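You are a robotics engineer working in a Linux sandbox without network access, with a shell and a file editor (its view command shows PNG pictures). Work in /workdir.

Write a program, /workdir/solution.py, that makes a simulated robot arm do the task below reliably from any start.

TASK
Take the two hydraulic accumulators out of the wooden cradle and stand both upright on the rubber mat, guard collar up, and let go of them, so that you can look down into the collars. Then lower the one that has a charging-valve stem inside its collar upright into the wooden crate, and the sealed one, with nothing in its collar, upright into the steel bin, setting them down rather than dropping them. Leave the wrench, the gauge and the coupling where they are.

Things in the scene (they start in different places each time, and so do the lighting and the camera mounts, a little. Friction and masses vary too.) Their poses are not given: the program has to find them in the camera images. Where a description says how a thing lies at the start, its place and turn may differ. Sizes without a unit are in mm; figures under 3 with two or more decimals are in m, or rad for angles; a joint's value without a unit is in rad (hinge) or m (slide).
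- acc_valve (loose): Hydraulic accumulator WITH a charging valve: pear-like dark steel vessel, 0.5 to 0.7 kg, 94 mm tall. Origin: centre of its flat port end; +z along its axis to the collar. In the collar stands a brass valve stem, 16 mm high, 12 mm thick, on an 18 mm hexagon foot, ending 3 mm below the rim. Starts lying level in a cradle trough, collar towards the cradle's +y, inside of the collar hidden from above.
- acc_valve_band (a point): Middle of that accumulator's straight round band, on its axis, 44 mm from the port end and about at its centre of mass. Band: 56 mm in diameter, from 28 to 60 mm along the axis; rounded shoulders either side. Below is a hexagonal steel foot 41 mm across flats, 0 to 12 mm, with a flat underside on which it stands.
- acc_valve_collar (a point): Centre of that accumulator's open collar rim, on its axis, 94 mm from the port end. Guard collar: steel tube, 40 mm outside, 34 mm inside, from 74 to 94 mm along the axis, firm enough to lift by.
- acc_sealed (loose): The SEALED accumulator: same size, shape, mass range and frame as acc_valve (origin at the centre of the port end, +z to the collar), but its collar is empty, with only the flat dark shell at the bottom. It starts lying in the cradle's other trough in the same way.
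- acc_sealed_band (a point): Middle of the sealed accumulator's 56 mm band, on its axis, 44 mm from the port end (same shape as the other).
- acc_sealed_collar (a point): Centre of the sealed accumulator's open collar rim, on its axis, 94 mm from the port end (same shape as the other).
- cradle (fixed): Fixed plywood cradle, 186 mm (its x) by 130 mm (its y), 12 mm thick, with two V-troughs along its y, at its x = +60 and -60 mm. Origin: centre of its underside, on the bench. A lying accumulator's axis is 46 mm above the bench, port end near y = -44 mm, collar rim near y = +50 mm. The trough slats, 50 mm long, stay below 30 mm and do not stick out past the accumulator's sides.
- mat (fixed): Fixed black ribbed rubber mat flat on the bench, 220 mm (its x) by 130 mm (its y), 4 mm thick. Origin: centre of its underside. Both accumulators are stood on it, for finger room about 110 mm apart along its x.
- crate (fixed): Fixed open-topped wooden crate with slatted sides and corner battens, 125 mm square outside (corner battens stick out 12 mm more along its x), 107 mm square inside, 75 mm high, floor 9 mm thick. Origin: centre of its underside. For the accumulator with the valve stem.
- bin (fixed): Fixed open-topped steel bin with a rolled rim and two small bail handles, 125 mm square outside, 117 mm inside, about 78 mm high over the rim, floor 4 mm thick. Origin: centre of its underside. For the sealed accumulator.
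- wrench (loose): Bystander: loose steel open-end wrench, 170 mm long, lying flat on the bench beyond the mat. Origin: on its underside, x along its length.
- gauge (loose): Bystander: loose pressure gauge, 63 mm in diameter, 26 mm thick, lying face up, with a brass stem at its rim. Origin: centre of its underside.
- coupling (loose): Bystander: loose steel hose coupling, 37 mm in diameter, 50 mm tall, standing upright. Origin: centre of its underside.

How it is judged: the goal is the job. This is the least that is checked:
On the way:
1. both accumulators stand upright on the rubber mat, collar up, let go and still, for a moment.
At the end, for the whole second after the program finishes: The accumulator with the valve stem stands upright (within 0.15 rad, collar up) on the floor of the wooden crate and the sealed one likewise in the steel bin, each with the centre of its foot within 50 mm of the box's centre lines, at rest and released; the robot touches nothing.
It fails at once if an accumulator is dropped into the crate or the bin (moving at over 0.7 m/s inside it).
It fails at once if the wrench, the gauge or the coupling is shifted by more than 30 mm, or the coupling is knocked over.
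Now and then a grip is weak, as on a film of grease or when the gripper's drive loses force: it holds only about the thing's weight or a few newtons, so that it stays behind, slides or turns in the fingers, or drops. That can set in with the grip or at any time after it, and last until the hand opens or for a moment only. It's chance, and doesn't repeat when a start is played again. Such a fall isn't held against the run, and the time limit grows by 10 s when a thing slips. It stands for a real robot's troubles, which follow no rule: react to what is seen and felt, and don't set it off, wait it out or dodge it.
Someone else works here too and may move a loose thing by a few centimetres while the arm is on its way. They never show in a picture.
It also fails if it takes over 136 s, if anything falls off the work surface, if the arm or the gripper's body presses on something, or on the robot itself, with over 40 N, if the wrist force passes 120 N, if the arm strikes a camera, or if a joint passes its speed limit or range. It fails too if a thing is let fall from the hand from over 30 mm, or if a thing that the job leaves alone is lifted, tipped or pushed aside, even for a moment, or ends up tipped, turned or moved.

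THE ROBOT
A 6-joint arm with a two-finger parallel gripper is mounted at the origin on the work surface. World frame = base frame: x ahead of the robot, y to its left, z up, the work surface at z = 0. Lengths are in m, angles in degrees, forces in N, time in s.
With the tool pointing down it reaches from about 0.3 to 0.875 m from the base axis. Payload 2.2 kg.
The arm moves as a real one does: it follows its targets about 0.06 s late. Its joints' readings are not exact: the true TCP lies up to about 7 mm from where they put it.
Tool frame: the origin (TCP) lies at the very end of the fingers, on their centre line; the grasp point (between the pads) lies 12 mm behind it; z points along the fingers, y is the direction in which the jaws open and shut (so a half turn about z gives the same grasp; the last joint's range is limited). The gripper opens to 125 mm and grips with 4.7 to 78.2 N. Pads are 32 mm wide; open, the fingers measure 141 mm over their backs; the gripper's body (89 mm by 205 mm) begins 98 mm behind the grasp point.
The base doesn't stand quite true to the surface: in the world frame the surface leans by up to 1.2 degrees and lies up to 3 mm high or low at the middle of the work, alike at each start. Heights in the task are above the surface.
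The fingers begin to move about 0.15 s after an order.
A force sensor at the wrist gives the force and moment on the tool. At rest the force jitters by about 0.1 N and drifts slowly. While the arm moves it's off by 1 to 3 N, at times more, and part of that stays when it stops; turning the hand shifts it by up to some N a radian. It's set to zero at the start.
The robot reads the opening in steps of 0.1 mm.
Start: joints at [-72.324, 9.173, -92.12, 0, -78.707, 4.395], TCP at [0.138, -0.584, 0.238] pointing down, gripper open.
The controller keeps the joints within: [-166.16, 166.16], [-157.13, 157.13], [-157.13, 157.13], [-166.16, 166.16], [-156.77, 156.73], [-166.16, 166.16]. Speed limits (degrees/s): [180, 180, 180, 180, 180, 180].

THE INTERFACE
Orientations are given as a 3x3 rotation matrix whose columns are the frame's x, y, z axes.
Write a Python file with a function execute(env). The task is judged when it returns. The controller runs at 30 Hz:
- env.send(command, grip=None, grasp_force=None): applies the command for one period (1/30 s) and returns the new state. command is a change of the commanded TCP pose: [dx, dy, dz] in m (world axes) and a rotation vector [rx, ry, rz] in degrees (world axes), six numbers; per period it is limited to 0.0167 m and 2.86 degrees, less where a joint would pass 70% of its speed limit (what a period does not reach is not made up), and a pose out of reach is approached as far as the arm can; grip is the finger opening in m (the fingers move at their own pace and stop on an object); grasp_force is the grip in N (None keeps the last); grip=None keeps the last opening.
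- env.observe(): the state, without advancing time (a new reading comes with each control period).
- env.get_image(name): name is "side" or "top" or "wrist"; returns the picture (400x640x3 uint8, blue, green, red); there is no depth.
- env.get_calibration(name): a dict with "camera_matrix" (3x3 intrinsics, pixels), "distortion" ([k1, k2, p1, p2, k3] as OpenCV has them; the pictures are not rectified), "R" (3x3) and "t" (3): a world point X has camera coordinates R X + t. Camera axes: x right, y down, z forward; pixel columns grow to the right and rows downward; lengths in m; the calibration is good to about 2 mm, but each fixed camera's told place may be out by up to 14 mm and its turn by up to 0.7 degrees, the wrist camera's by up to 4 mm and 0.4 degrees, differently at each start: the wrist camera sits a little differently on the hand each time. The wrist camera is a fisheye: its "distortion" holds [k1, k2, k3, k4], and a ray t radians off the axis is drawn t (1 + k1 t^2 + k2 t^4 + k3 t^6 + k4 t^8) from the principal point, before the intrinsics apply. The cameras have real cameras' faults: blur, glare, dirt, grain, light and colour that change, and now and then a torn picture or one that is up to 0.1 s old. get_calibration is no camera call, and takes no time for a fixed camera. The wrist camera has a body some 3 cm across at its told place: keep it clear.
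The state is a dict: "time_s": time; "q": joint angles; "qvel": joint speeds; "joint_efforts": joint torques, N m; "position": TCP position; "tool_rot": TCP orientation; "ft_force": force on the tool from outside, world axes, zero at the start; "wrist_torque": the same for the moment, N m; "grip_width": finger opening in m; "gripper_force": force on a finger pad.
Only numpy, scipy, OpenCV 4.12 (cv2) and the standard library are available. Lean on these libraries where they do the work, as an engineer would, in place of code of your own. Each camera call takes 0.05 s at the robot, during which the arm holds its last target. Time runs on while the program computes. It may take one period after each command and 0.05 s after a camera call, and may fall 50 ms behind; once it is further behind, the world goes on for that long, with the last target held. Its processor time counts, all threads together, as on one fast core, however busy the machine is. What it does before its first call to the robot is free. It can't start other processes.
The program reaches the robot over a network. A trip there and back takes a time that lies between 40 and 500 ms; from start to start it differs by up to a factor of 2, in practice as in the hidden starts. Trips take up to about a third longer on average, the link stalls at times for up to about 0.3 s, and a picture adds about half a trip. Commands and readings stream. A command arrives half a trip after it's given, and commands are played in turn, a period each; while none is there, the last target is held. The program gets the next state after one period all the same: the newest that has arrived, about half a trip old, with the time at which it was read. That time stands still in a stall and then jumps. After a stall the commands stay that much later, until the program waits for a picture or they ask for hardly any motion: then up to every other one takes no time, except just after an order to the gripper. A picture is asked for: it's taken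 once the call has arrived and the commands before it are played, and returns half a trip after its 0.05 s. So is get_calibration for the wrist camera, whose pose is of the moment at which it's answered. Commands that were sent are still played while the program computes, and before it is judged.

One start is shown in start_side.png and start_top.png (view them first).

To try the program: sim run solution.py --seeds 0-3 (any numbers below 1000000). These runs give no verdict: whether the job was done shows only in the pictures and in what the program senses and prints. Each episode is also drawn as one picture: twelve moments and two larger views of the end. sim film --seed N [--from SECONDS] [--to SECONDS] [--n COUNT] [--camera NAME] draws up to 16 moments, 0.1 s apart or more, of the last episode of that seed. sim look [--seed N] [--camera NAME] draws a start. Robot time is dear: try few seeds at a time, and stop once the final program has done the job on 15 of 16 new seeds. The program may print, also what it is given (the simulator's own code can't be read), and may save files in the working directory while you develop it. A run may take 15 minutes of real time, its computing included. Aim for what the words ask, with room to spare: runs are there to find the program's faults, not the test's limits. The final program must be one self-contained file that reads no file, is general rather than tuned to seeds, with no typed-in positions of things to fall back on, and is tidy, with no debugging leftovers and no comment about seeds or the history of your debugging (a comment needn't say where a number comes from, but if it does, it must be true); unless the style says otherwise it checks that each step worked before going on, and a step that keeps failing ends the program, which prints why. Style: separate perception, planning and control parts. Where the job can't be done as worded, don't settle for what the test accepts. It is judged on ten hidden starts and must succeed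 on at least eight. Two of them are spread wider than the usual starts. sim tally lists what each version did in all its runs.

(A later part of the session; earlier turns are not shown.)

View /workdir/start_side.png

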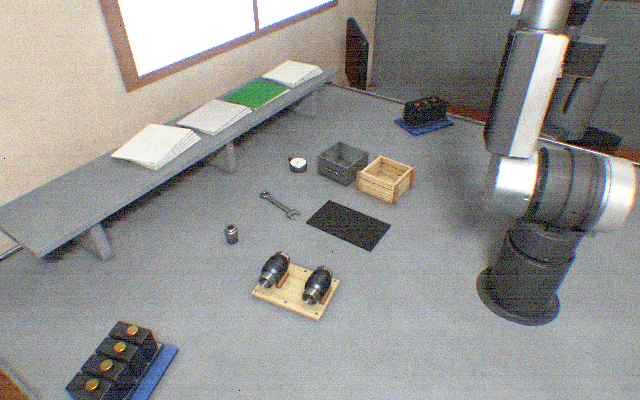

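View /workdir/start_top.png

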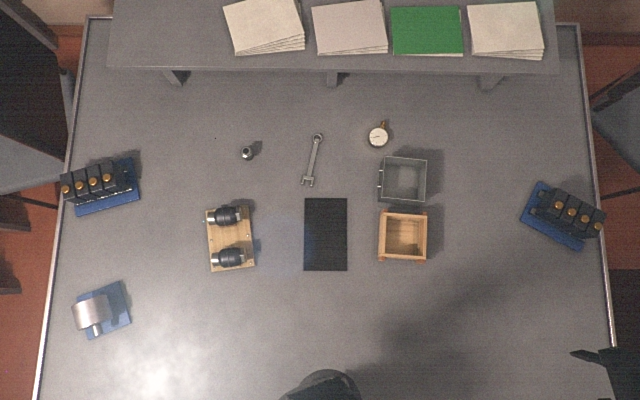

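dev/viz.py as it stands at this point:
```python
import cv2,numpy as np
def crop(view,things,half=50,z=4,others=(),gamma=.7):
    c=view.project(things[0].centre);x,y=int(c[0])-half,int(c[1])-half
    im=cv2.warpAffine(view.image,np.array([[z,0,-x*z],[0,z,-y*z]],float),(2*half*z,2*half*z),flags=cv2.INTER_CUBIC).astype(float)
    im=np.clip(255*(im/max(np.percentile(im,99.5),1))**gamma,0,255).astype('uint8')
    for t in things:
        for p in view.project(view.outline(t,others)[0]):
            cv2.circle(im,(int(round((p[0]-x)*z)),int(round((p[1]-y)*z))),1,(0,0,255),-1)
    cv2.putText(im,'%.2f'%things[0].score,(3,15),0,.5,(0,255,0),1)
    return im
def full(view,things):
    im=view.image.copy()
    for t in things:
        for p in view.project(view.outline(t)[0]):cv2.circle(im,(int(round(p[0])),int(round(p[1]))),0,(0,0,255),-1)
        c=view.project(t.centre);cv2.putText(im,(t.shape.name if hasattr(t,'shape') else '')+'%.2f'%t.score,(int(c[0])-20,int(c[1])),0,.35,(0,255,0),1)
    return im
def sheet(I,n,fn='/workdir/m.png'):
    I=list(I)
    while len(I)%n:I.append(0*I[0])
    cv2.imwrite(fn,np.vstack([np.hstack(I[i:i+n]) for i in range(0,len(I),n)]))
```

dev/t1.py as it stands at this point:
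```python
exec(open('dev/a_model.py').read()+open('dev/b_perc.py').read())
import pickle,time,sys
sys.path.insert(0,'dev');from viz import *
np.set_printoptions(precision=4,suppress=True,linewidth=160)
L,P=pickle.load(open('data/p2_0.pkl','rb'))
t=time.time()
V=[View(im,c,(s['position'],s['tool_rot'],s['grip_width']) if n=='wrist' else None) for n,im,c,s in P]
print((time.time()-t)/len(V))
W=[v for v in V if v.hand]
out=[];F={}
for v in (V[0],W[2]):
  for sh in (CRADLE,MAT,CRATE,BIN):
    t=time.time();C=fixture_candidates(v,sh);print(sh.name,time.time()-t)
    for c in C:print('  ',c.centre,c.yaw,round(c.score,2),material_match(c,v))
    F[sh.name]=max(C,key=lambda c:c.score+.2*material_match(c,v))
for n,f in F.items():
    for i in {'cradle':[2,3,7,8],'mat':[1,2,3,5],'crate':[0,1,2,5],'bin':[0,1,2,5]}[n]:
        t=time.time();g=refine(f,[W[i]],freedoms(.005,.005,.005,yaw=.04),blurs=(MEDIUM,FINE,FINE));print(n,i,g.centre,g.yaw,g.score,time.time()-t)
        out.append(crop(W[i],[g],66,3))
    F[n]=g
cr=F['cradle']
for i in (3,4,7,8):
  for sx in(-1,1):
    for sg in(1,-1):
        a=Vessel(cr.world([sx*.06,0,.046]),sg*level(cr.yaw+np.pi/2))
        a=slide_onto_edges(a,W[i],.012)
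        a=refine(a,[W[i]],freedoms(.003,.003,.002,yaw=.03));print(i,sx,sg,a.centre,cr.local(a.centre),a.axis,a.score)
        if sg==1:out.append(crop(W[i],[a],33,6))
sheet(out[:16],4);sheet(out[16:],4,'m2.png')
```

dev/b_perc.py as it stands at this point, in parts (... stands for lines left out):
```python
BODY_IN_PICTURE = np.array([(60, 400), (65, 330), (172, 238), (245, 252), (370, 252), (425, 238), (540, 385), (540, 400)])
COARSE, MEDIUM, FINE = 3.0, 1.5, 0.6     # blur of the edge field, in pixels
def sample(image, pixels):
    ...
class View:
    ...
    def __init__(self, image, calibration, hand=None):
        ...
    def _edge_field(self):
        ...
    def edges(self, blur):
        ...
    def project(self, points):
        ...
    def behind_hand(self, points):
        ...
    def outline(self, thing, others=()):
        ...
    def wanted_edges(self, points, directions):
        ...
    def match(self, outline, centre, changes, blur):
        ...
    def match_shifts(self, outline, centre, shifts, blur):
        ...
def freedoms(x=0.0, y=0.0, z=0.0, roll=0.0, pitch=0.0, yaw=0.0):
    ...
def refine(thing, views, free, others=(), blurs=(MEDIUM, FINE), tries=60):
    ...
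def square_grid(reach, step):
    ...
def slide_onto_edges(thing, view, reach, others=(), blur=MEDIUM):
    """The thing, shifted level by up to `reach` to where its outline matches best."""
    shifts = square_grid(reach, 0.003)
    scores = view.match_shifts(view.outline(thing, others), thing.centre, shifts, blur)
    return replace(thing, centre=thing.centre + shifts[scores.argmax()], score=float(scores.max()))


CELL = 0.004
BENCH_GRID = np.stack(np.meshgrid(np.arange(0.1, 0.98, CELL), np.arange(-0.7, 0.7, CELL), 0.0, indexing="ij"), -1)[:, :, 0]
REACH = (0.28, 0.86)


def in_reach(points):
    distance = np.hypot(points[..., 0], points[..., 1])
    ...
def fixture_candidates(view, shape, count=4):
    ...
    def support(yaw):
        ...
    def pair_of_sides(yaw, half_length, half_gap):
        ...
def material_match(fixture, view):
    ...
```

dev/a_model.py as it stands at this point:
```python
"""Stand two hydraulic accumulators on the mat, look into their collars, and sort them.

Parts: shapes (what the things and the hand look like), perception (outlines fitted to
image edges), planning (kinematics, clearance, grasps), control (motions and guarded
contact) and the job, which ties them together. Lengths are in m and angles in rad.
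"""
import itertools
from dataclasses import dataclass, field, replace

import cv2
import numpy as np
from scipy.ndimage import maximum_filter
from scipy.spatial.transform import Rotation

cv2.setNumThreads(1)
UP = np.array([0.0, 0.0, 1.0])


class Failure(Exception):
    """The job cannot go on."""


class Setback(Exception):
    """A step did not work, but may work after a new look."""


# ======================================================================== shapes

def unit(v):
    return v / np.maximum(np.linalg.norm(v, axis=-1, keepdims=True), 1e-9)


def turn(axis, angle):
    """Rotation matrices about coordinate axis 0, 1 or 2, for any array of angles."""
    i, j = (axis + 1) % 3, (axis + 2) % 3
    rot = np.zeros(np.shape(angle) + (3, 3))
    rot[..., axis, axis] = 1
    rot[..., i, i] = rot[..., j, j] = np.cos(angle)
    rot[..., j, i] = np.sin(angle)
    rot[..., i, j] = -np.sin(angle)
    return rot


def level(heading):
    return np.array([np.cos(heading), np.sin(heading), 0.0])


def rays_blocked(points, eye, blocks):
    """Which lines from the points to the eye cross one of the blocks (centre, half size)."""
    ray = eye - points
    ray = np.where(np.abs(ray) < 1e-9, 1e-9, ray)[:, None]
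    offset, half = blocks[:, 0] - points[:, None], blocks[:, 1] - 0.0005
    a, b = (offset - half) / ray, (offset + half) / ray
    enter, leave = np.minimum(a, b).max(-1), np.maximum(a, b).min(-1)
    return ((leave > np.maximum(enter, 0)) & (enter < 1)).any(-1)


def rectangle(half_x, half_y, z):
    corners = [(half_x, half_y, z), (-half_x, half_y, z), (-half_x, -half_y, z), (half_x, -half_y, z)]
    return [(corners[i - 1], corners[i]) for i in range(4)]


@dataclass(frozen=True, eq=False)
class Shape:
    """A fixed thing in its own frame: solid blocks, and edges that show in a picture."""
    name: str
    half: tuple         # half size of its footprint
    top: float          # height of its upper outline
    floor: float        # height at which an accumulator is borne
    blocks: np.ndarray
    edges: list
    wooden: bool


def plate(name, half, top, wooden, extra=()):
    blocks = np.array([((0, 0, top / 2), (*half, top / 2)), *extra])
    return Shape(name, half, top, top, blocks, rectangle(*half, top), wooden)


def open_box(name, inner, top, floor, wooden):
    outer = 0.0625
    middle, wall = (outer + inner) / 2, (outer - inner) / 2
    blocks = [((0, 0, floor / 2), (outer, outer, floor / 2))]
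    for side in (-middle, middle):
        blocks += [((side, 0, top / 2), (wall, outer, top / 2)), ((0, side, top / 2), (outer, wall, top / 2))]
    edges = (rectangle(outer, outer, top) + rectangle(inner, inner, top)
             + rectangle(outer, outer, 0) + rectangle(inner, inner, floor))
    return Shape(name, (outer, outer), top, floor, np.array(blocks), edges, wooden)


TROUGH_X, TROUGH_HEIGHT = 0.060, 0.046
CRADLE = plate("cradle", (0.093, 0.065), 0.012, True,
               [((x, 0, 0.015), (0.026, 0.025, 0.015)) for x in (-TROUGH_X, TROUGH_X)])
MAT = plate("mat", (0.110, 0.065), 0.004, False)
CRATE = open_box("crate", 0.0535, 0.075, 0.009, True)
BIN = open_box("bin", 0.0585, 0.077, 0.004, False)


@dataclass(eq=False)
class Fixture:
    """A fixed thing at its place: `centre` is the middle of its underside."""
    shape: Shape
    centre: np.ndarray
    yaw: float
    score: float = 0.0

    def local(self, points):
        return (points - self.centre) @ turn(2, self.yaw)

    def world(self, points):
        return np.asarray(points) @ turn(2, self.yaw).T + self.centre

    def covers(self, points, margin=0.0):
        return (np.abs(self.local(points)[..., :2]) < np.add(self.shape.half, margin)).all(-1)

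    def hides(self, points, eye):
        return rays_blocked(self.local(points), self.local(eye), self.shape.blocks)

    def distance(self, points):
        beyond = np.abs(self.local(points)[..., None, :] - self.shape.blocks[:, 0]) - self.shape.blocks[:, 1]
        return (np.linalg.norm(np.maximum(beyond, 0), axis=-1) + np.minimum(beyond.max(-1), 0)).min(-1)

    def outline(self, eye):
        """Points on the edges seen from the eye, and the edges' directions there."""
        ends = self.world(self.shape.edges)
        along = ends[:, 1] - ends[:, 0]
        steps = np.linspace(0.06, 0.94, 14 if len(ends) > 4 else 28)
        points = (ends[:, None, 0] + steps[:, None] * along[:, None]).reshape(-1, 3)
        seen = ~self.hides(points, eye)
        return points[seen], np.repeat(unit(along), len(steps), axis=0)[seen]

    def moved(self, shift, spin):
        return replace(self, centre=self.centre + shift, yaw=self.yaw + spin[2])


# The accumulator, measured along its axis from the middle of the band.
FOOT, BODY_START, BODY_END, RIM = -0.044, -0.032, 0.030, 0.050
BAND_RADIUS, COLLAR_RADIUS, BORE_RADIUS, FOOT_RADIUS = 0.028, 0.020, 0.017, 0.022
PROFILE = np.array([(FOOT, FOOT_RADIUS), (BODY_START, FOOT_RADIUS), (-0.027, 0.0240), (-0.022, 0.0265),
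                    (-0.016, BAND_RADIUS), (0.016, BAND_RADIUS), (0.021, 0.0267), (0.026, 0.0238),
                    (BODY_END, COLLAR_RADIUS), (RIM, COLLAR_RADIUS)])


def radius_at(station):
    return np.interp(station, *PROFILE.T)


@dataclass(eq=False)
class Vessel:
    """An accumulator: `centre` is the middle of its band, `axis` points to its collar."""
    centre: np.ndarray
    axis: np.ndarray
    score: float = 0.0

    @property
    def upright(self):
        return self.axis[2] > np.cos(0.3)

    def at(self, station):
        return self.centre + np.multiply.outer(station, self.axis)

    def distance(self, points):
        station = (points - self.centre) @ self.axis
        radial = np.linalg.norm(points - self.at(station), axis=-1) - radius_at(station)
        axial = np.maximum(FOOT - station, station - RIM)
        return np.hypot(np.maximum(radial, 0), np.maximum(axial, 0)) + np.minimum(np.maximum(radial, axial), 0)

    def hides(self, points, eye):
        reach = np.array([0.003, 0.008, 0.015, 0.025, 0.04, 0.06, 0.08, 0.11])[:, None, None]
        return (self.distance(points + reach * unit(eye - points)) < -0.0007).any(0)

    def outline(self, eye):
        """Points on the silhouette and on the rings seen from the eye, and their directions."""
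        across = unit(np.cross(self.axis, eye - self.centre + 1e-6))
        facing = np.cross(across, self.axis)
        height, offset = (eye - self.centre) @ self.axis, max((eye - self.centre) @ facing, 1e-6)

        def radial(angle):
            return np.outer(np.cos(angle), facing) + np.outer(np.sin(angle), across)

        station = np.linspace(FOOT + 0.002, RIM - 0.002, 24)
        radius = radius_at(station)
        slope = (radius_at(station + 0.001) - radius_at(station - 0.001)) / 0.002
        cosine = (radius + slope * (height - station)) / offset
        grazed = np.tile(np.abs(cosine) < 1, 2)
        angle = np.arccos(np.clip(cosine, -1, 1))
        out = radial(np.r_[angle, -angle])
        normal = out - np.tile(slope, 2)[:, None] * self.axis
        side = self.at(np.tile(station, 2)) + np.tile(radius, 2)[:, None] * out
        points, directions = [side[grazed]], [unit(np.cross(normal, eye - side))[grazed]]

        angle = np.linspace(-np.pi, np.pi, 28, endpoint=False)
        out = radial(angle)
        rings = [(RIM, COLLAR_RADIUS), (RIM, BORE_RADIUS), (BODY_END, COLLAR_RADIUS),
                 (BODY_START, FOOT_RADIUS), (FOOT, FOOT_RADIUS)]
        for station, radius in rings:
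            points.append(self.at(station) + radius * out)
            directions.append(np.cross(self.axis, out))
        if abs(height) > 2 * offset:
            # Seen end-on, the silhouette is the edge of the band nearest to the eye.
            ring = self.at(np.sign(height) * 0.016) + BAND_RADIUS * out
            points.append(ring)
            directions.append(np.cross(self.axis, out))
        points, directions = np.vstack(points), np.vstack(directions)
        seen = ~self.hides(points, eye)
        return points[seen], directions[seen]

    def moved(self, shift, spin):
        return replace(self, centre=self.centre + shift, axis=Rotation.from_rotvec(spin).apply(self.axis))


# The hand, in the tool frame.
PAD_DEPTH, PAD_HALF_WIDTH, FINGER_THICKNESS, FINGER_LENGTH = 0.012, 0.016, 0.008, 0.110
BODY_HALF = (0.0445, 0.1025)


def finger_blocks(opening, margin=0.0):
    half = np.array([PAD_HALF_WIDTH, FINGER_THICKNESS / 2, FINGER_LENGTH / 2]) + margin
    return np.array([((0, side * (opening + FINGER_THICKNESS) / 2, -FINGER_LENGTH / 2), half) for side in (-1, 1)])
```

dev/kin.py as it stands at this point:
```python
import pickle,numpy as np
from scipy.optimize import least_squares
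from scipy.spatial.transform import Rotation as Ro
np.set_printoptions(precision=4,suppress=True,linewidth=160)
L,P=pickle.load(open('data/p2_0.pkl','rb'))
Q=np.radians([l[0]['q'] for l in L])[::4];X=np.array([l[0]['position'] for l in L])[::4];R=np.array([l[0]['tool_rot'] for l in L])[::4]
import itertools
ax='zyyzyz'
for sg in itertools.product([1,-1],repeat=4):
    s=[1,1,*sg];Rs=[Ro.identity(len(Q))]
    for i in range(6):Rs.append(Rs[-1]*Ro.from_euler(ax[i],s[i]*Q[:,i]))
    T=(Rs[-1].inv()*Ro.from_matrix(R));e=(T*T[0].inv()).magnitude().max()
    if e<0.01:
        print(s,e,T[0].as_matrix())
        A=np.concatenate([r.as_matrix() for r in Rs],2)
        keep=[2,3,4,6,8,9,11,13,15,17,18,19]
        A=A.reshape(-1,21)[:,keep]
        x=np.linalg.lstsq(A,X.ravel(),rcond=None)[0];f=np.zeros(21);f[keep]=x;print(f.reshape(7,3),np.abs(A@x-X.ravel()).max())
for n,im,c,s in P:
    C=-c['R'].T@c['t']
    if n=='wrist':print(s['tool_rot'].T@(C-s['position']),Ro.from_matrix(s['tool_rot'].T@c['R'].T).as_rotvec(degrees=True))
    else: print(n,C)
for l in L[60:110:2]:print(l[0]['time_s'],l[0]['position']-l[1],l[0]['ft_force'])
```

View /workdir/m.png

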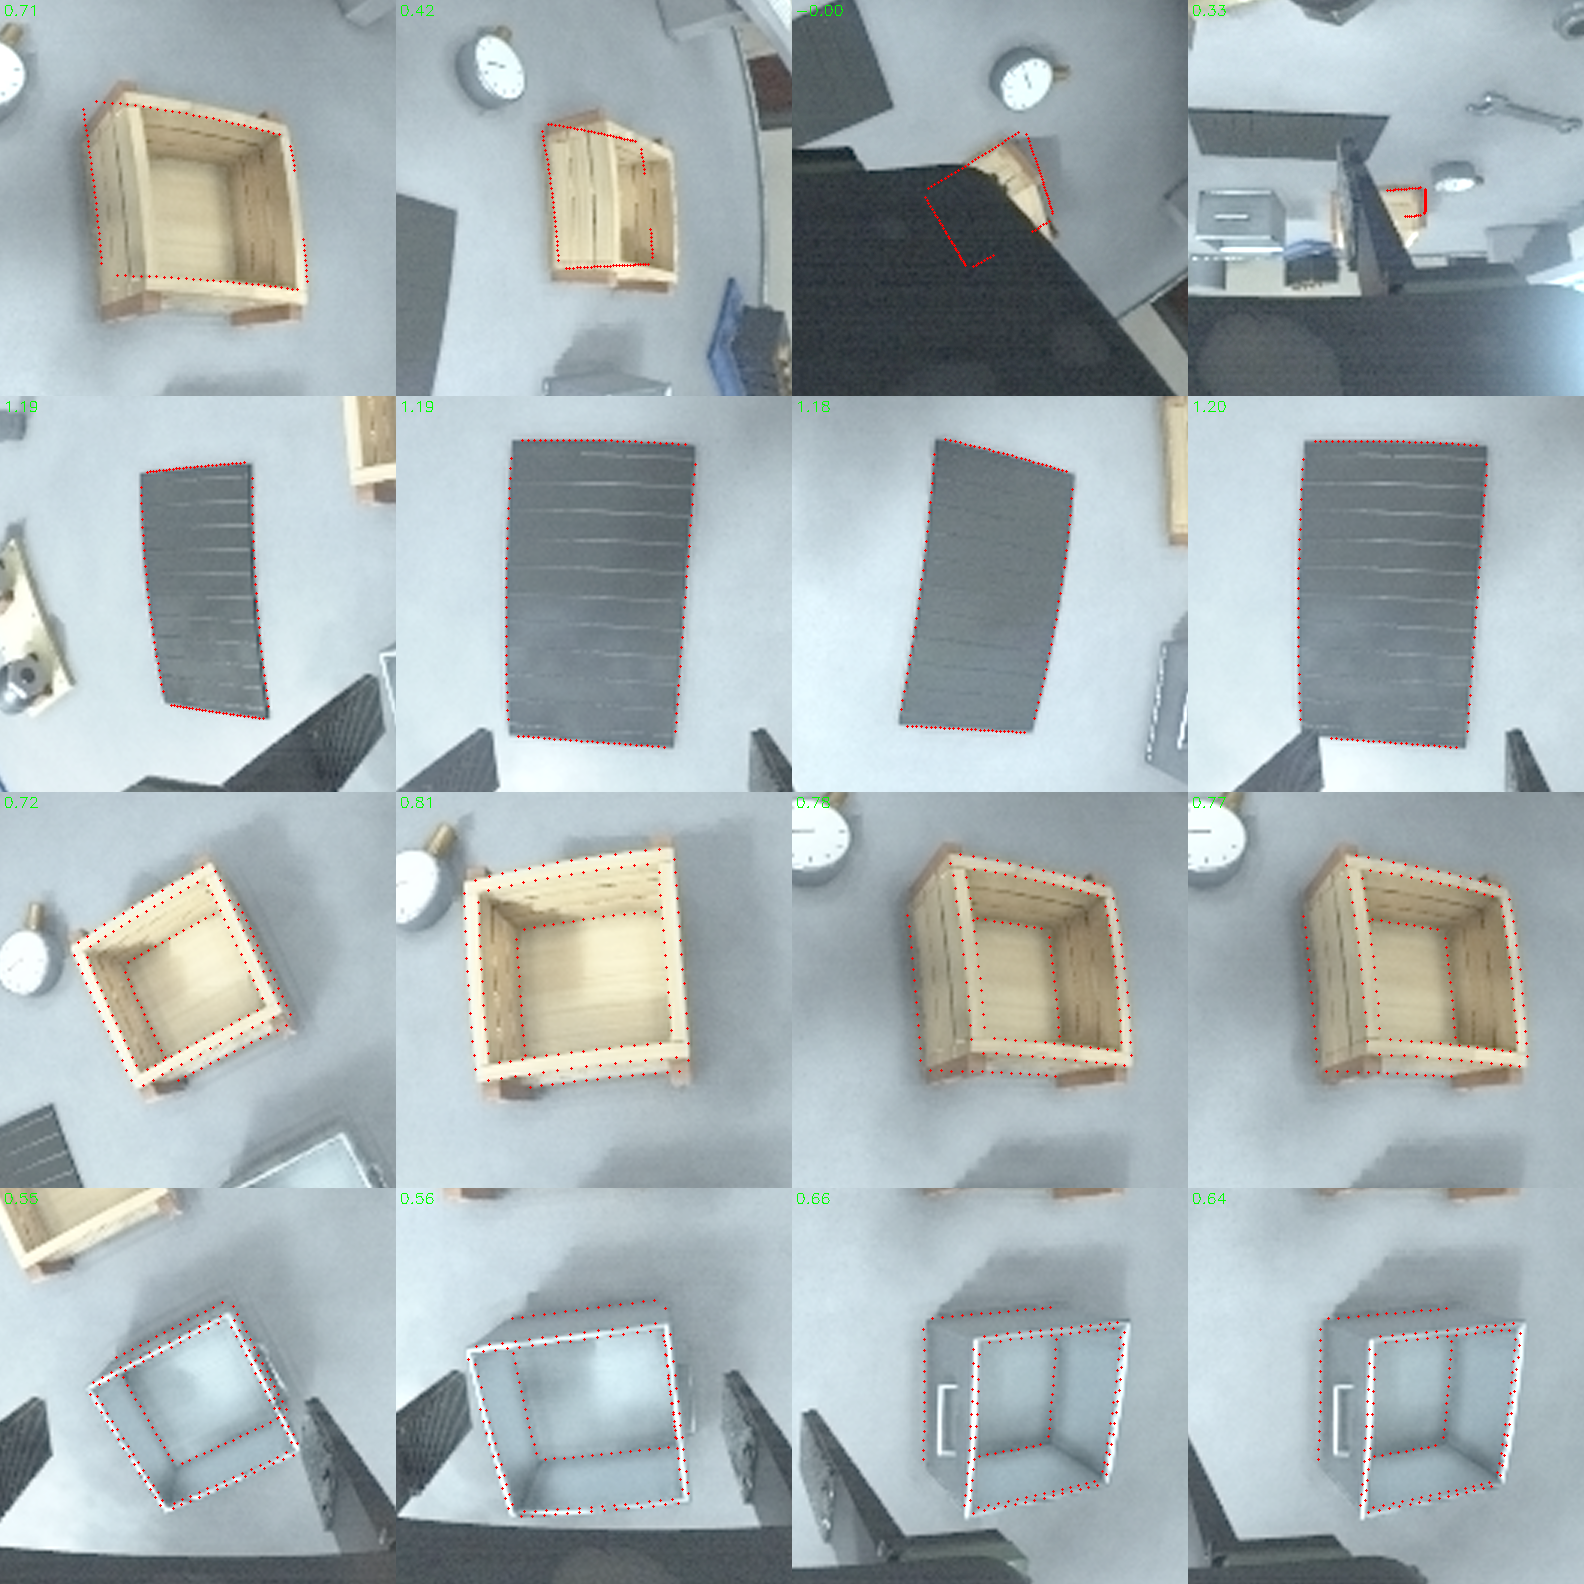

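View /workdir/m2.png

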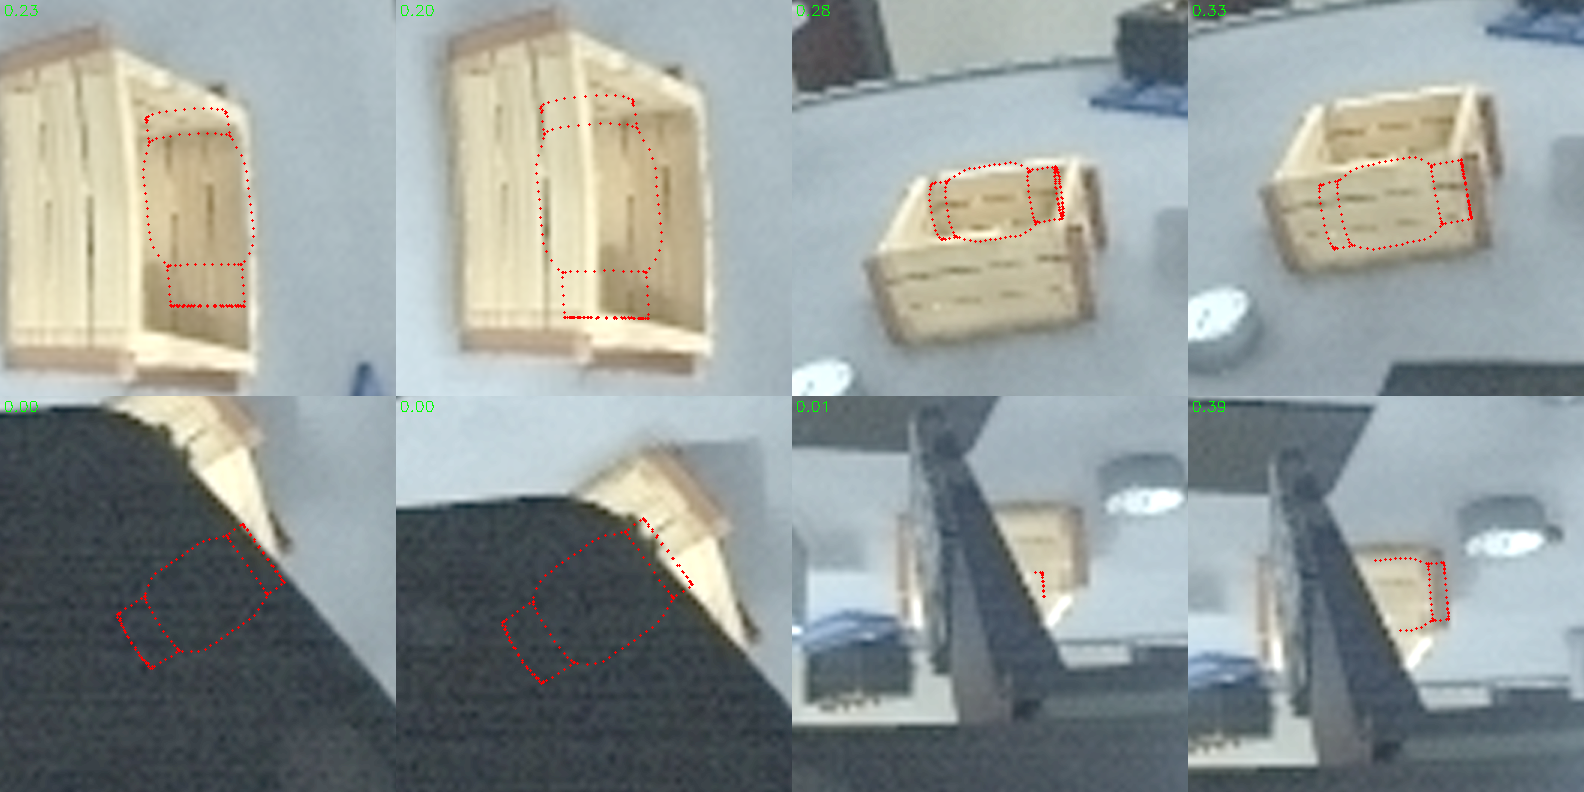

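```bash
cd /workdir; mkdir -p data/top; for s in $(seq 0 47); do f=$(sim look --seed $s --camera top | awk '{print $2}'); mv $f data/top/$s.png; done
python3 - <<'E'
s=open('dev/b_perc.py').read()
s=s[:s.index('CELL = 0.004')]
s+='''CELL = 0.005
BENCH_GRID = np.stack(np.meshgrid(np.arange(0.1, 0.98, CELL), np.arange(-0.7, 0.7, CELL), 0.0, indexing="ij"), -1)[:, :, 0]
REACH = (0.28, 0.86)


def in_reach(points):
    distance = np.hypot(points[..., 0], points[..., 1])
    return (distance > REACH[0]) & (distance < REACH[1])


def material_map(view, shape, pixels):
    """From 0 to 1 over the bench grid: whether the colour is that of the shape's wood, rubber or steel."""
    warmth, light = (sample(channel, pixels) for channel in (view.warmth, view.light))
    wood = np.clip((warmth - cv2.blur(warmth, (70, 70))) / 0.08 - 0.3, 0, 1)
    wood = np.minimum(1.6 * cv2.blur(wood, (23, 23)), 1)
    if shape is MAT:
        dark = np.clip((cv2.blur(light, (60, 60)) - light) / 0.15, 0, 1)
        return cv2.blur(dark, (21, 21)) * (1 - wood)
    return wood if shape.wooden else 1 - wood


def fixture_candidates(view, shape, taken=(), count=3):
    """Places clear of the `taken` fixtures where the shape's upper rectangle and colour show."""
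    grid = BENCH_GRID + shape.top * UP
    pixels = view.project(grid)
    found = sample(view.edges(1.0), pixels)
    straight, diagonal = ((found * view.wanted_edges(grid, level(yaw))[1]).sum(-1) for yaw in (0, np.pi / 4))

    def pair_of_sides(yaw, half_length, half_gap):
        kernel = np.zeros((57, 57), np.float32)
        for side in (-half_gap, half_gap):
            ends = [28 + (end * level(yaw) + side * level(yaw + np.pi / 2))[1::-1] / CELL
                    for end in (-half_length, half_length)]
            cv2.line(kernel, *(np.round(16 * end).astype(int).tolist() for end in ends), 1.0, shift=4)
        support = cv2.addWeighted(straight, np.cos(2 * yaw), diagonal, np.sin(2 * yaw), 0)
        return np.maximum(cv2.filter2D(support, -1, kernel / kernel.sum()), 0)

    yaws = np.arange(0, np.pi / (2 if shape.half[0] == shape.half[1] else 1), np.pi / 32)
    scores = np.array([pair_of_sides(yaw, *shape.half) * pair_of_sides(yaw + np.pi / 2, *shape.half[::-1])
                       for yaw in yaws])
    best = np.sqrt(scores.max(0)) * (0.3 + 0.7 * material_map(view, shape, pixels)) * in_reach(grid)
    for fixture in taken:
        best[fixture.covers(grid, 0.045)] = 0
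    peaks = np.argwhere((best == maximum_filter(best, 11)) & (best > 0))
    peaks = sorted(map(tuple, peaks), key=lambda cell: -best[cell])[:count]
    return [Fixture(shape, BENCH_GRID[i, j].copy(), yaws[scores[:, i, j].argmax()], float(best[i, j]))
            for i, j in peaks]


def cradle_load(cradle, collar_side=1):
    return [Vessel(cradle.world([x, 0, TROUGH_HEIGHT]), collar_side * level(cradle.yaw + np.pi / 2))
            for x in (-TROUGH_X, TROUGH_X)]


def fit_fixture(fixture, view, reach):
    """Fit a fixture that is known to within `reach` to one view."""
    load = cradle_load(fixture) if fixture.shape is CRADLE else ()
    fixture = slide_onto_edges(fixture, view, reach, load)
    load = cradle_load(fixture) if fixture.shape is CRADLE else ()
    return refine(fixture, [view], freedoms(0.003, 0.003, 0.005, yaw=0.04), load, (MEDIUM, FINE, FINE))


def find_fixtures(views):
    """The mat, crate, cradle and bin, each where all views agree best, placed by the last view."""
    found = []
    for shape in (MAT, CRATE, CRADLE, BIN):
        ranked = []
        materials = [material_map(view, shape, view.project(BENCH_GRID + shape.top * UP)) for view in views]
        for guess in [guess for view in views for guess in fixture_candidates(view, shape, found)]:
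            fits = [fit_fixture(guess, view, 0.024) for view in views]
            cell = tuple(np.round((guess.centre - BENCH_GRID[0, 0])[:2] / CELL).astype(int))
            merit = np.mean([fit.score * (0.3 + 0.7 * material[cell]) for fit, material in zip(fits, materials)])
            ranked.append((merit, fits[-1]))
        merit, best = max(ranked, key=lambda entry: entry[0], default=(0, None))
        if merit < 0.25:
            raise Setback(f"the {shape.name} is not to be seen")
        found.append(best)
    return found
'''
open('dev/b_perc.py','w').write(s)
s=open('dev/a_model.py').read()
s=s.replace('''def open_box(name, inner, top, floor, wooden):''','''def open_box(name, inner, rim, top, floor, wooden):''').replace("edges = (rectangle(outer, outer, top) +","edges = (rectangle(rim, rim, top) +")
s=s.replace('0.0535, 0.075,','0.0535, 0.0625, 0.075,').replace('0.0585, 0.077,','0.0585, 0.0645, 0.076,')
open('dev/a_model.py','w').write(s)
E
cat > dev/t2.py <<'E'
exec(open('dev/a_model.py').read()+open('dev/b_perc.py').read())
import pickle,time,sys
sys.path.insert(0,'dev');from viz import *
np.set_printoptions(precision=4,suppress=True,linewidth=160)
L,P=pickle.load(open('data/p2_0.pkl','rb'))
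out=[]
for s in range(48):
    v=View(cv2.imread(f'data/top/{s}.png'),P[0][2]);t=time.time()
    try:F=find_fixtures([v])
    except Setback as e:print(s,e);F=[]
    out.append(full(v,F)[110:310,160:480])
print(time.time()-t)
sheet(out,6,'m.png')
V=[View(im,c,(s['position'],s['tool_rot'],s['grip_width']) if n=='wrist' else None) for n,im,c,s in P]
W=[v for v in V if v.hand]
F=find_fixtures([V[0],W[2]]);cr=F[2];out=[]
for f in F:print(f.shape.name,f.centre,f.yaw,f.score)
for i in (2,3,4,7,8):
  g=fit_fixture(cr,W[i],.012);print(g.centre,g.yaw,g.score)
  for k in(0,1):
    for sg in(1,-1):
        a=cradle_load(cr,sg)[k]
        a=slide_onto_edges(a,W[i],.012)
        a=refine(a,[W[i]],freedoms(.003,.003,.002,yaw=.03));print(i,k,sg,a.centre,cr.local(a.centre),a.axis,a.score)
        if a.axis[1]>0:out.append(crop(W[i],[a],33,6))
sheet(out,4,'m2.png')
E
python3 dev/t2.py
```

View /workdir/m.png

View /workdir/m2.png

```text
0.89247727394104
mat [ 0.5205  0.0339 -0.0059] 3.0709956942571415 1.1946640014648438
crate [ 0.6593 -0.2194 -0.0021] 0.07439013518702779 0.7796563569062985
cradle [0.5025 0.3436 0.005 ] 0.3728910509267834 0.7617010768455795
bin [ 0.4354 -0.2438 -0.005 ] 0.12077874490617958 0.6777673093428523
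[0.5031 0.342  0.0066] 0.3713745295915309 0.7657476014728788
2 0 1 [0.4411 0.3097 0.0506] [-0.0695 -0.0092  0.0456] [-0.3452  0.9385  0.    ] 0.5218404810479347
2 0 -1 [0.4419 0.3117 0.0501] [-0.0681 -0.0076  0.0451] [ 0.374  -0.9274  0.    ] 0.43920884515247205
2 1 1 [0.5467 0.36   0.0488] [ 0.0472 -0.0008  0.0438] [-0.3593  0.9332  0.    ] 0.4669539461430815
2 1 -1 [0.5473 0.3592 0.0482] [ 0.0475 -0.0018  0.0432] [ 0.3109 -0.9504  0.    ] 0.38885898727307217
[ 0.4933  0.3508 -0.0103] 0.3772391247878891 0.6817052960395813
3 0 1 [0.4461 0.3204 0.0494] [-0.0609 -0.001   0.0444] [-0.3916  0.9201  0.    ] 0.4813243548075358
3 0 -1 [0.4507 0.3111 0.0537] [-0.06   -0.0113  0.0487] [ 0.3715 -0.9284  0.    ] 0.40560286792356576
3 1 1 [0.5497 0.3671 0.0465] [0.0526 0.0047 0.0415] [-0.3523  0.9359  0.    ] 0.4904125088551005
3 1 -1 [0.5555 0.3518 0.049 ] [ 0.0524 -0.0116  0.044 ] [ 0.363  -0.9318  0.    ] 0.42160169870261377
[0.5015 0.3573 0.0027] 0.4060003724597891 0.20461983978748322
4 0 1 [0.4436 0.3277 0.0457] [-0.0606  0.0066  0.0406] [-0.3717  0.9283  0.    ] 0.31435471773147583
4 0 -1 [0.4439 0.3267 0.0491] [-0.0607  0.0056  0.0441] [ 0.3558 -0.9345  0.    ] 0.3039008487354625
4 1 1 [0.5484 0.3747 0.0506] [0.0541 0.0123 0.0456] [-0.4093  0.9124  0.    ] 0.11918643636441012
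4 1 -1 [0.5484 0.3723 0.0508] [0.0532 0.01   0.0458] [ 0.396  -0.9182  0.    ] 0.14195580780506134
[ 0.4897  0.3479 -0.01  ] 0.3760962259604088 0.8100008368492126
7 0 1 [0.4429 0.3202 0.0489] [-0.064  -0.      0.0438] [-0.3693  0.9293  0.    ] 0.4270993817237116
7 0 -1 [0.4549 0.3061 0.0515] [-0.0579 -0.0176  0.0465] [ 0.3133 -0.9497  0.    ] 0.3181304931640625
7 1 1 [0.5486 0.3661 0.0467] [0.0511 0.0042 0.0417] [-0.3562  0.9344  0.    ] 0.4376508994180648
7 1 -1 [0.5593 0.3499 0.0525] [ 0.0552 -0.0147  0.0475] [ 0.4242 -0.9056  0.    ] 0.3730906303355236
[ 0.4935  0.3485 -0.0054] 0.36299349526519653 0.9269338908948397
8 0 1 [0.4436 0.3284 0.0451] [-0.0604  0.0073  0.0401] [-0.3501  0.9367  0.    ] 0.497149658203125
8 0 -1 [0.444  0.3323 0.0457] [-0.0585  0.0108  0.0406] [ 0.2956 -0.9553  0.    ] 0.3715371663591503
8 1 1 [0.5502 0.373  0.0441] [0.0552 0.01   0.0391] [-0.3253  0.9456  0.    ] 0.5736905902835494
8 1 -1 [0.5503 0.3761 0.0447] [0.0564 0.0129 0.0397] [ 0.3032 -0.9529  0.    ] 0.5179700762311988
```

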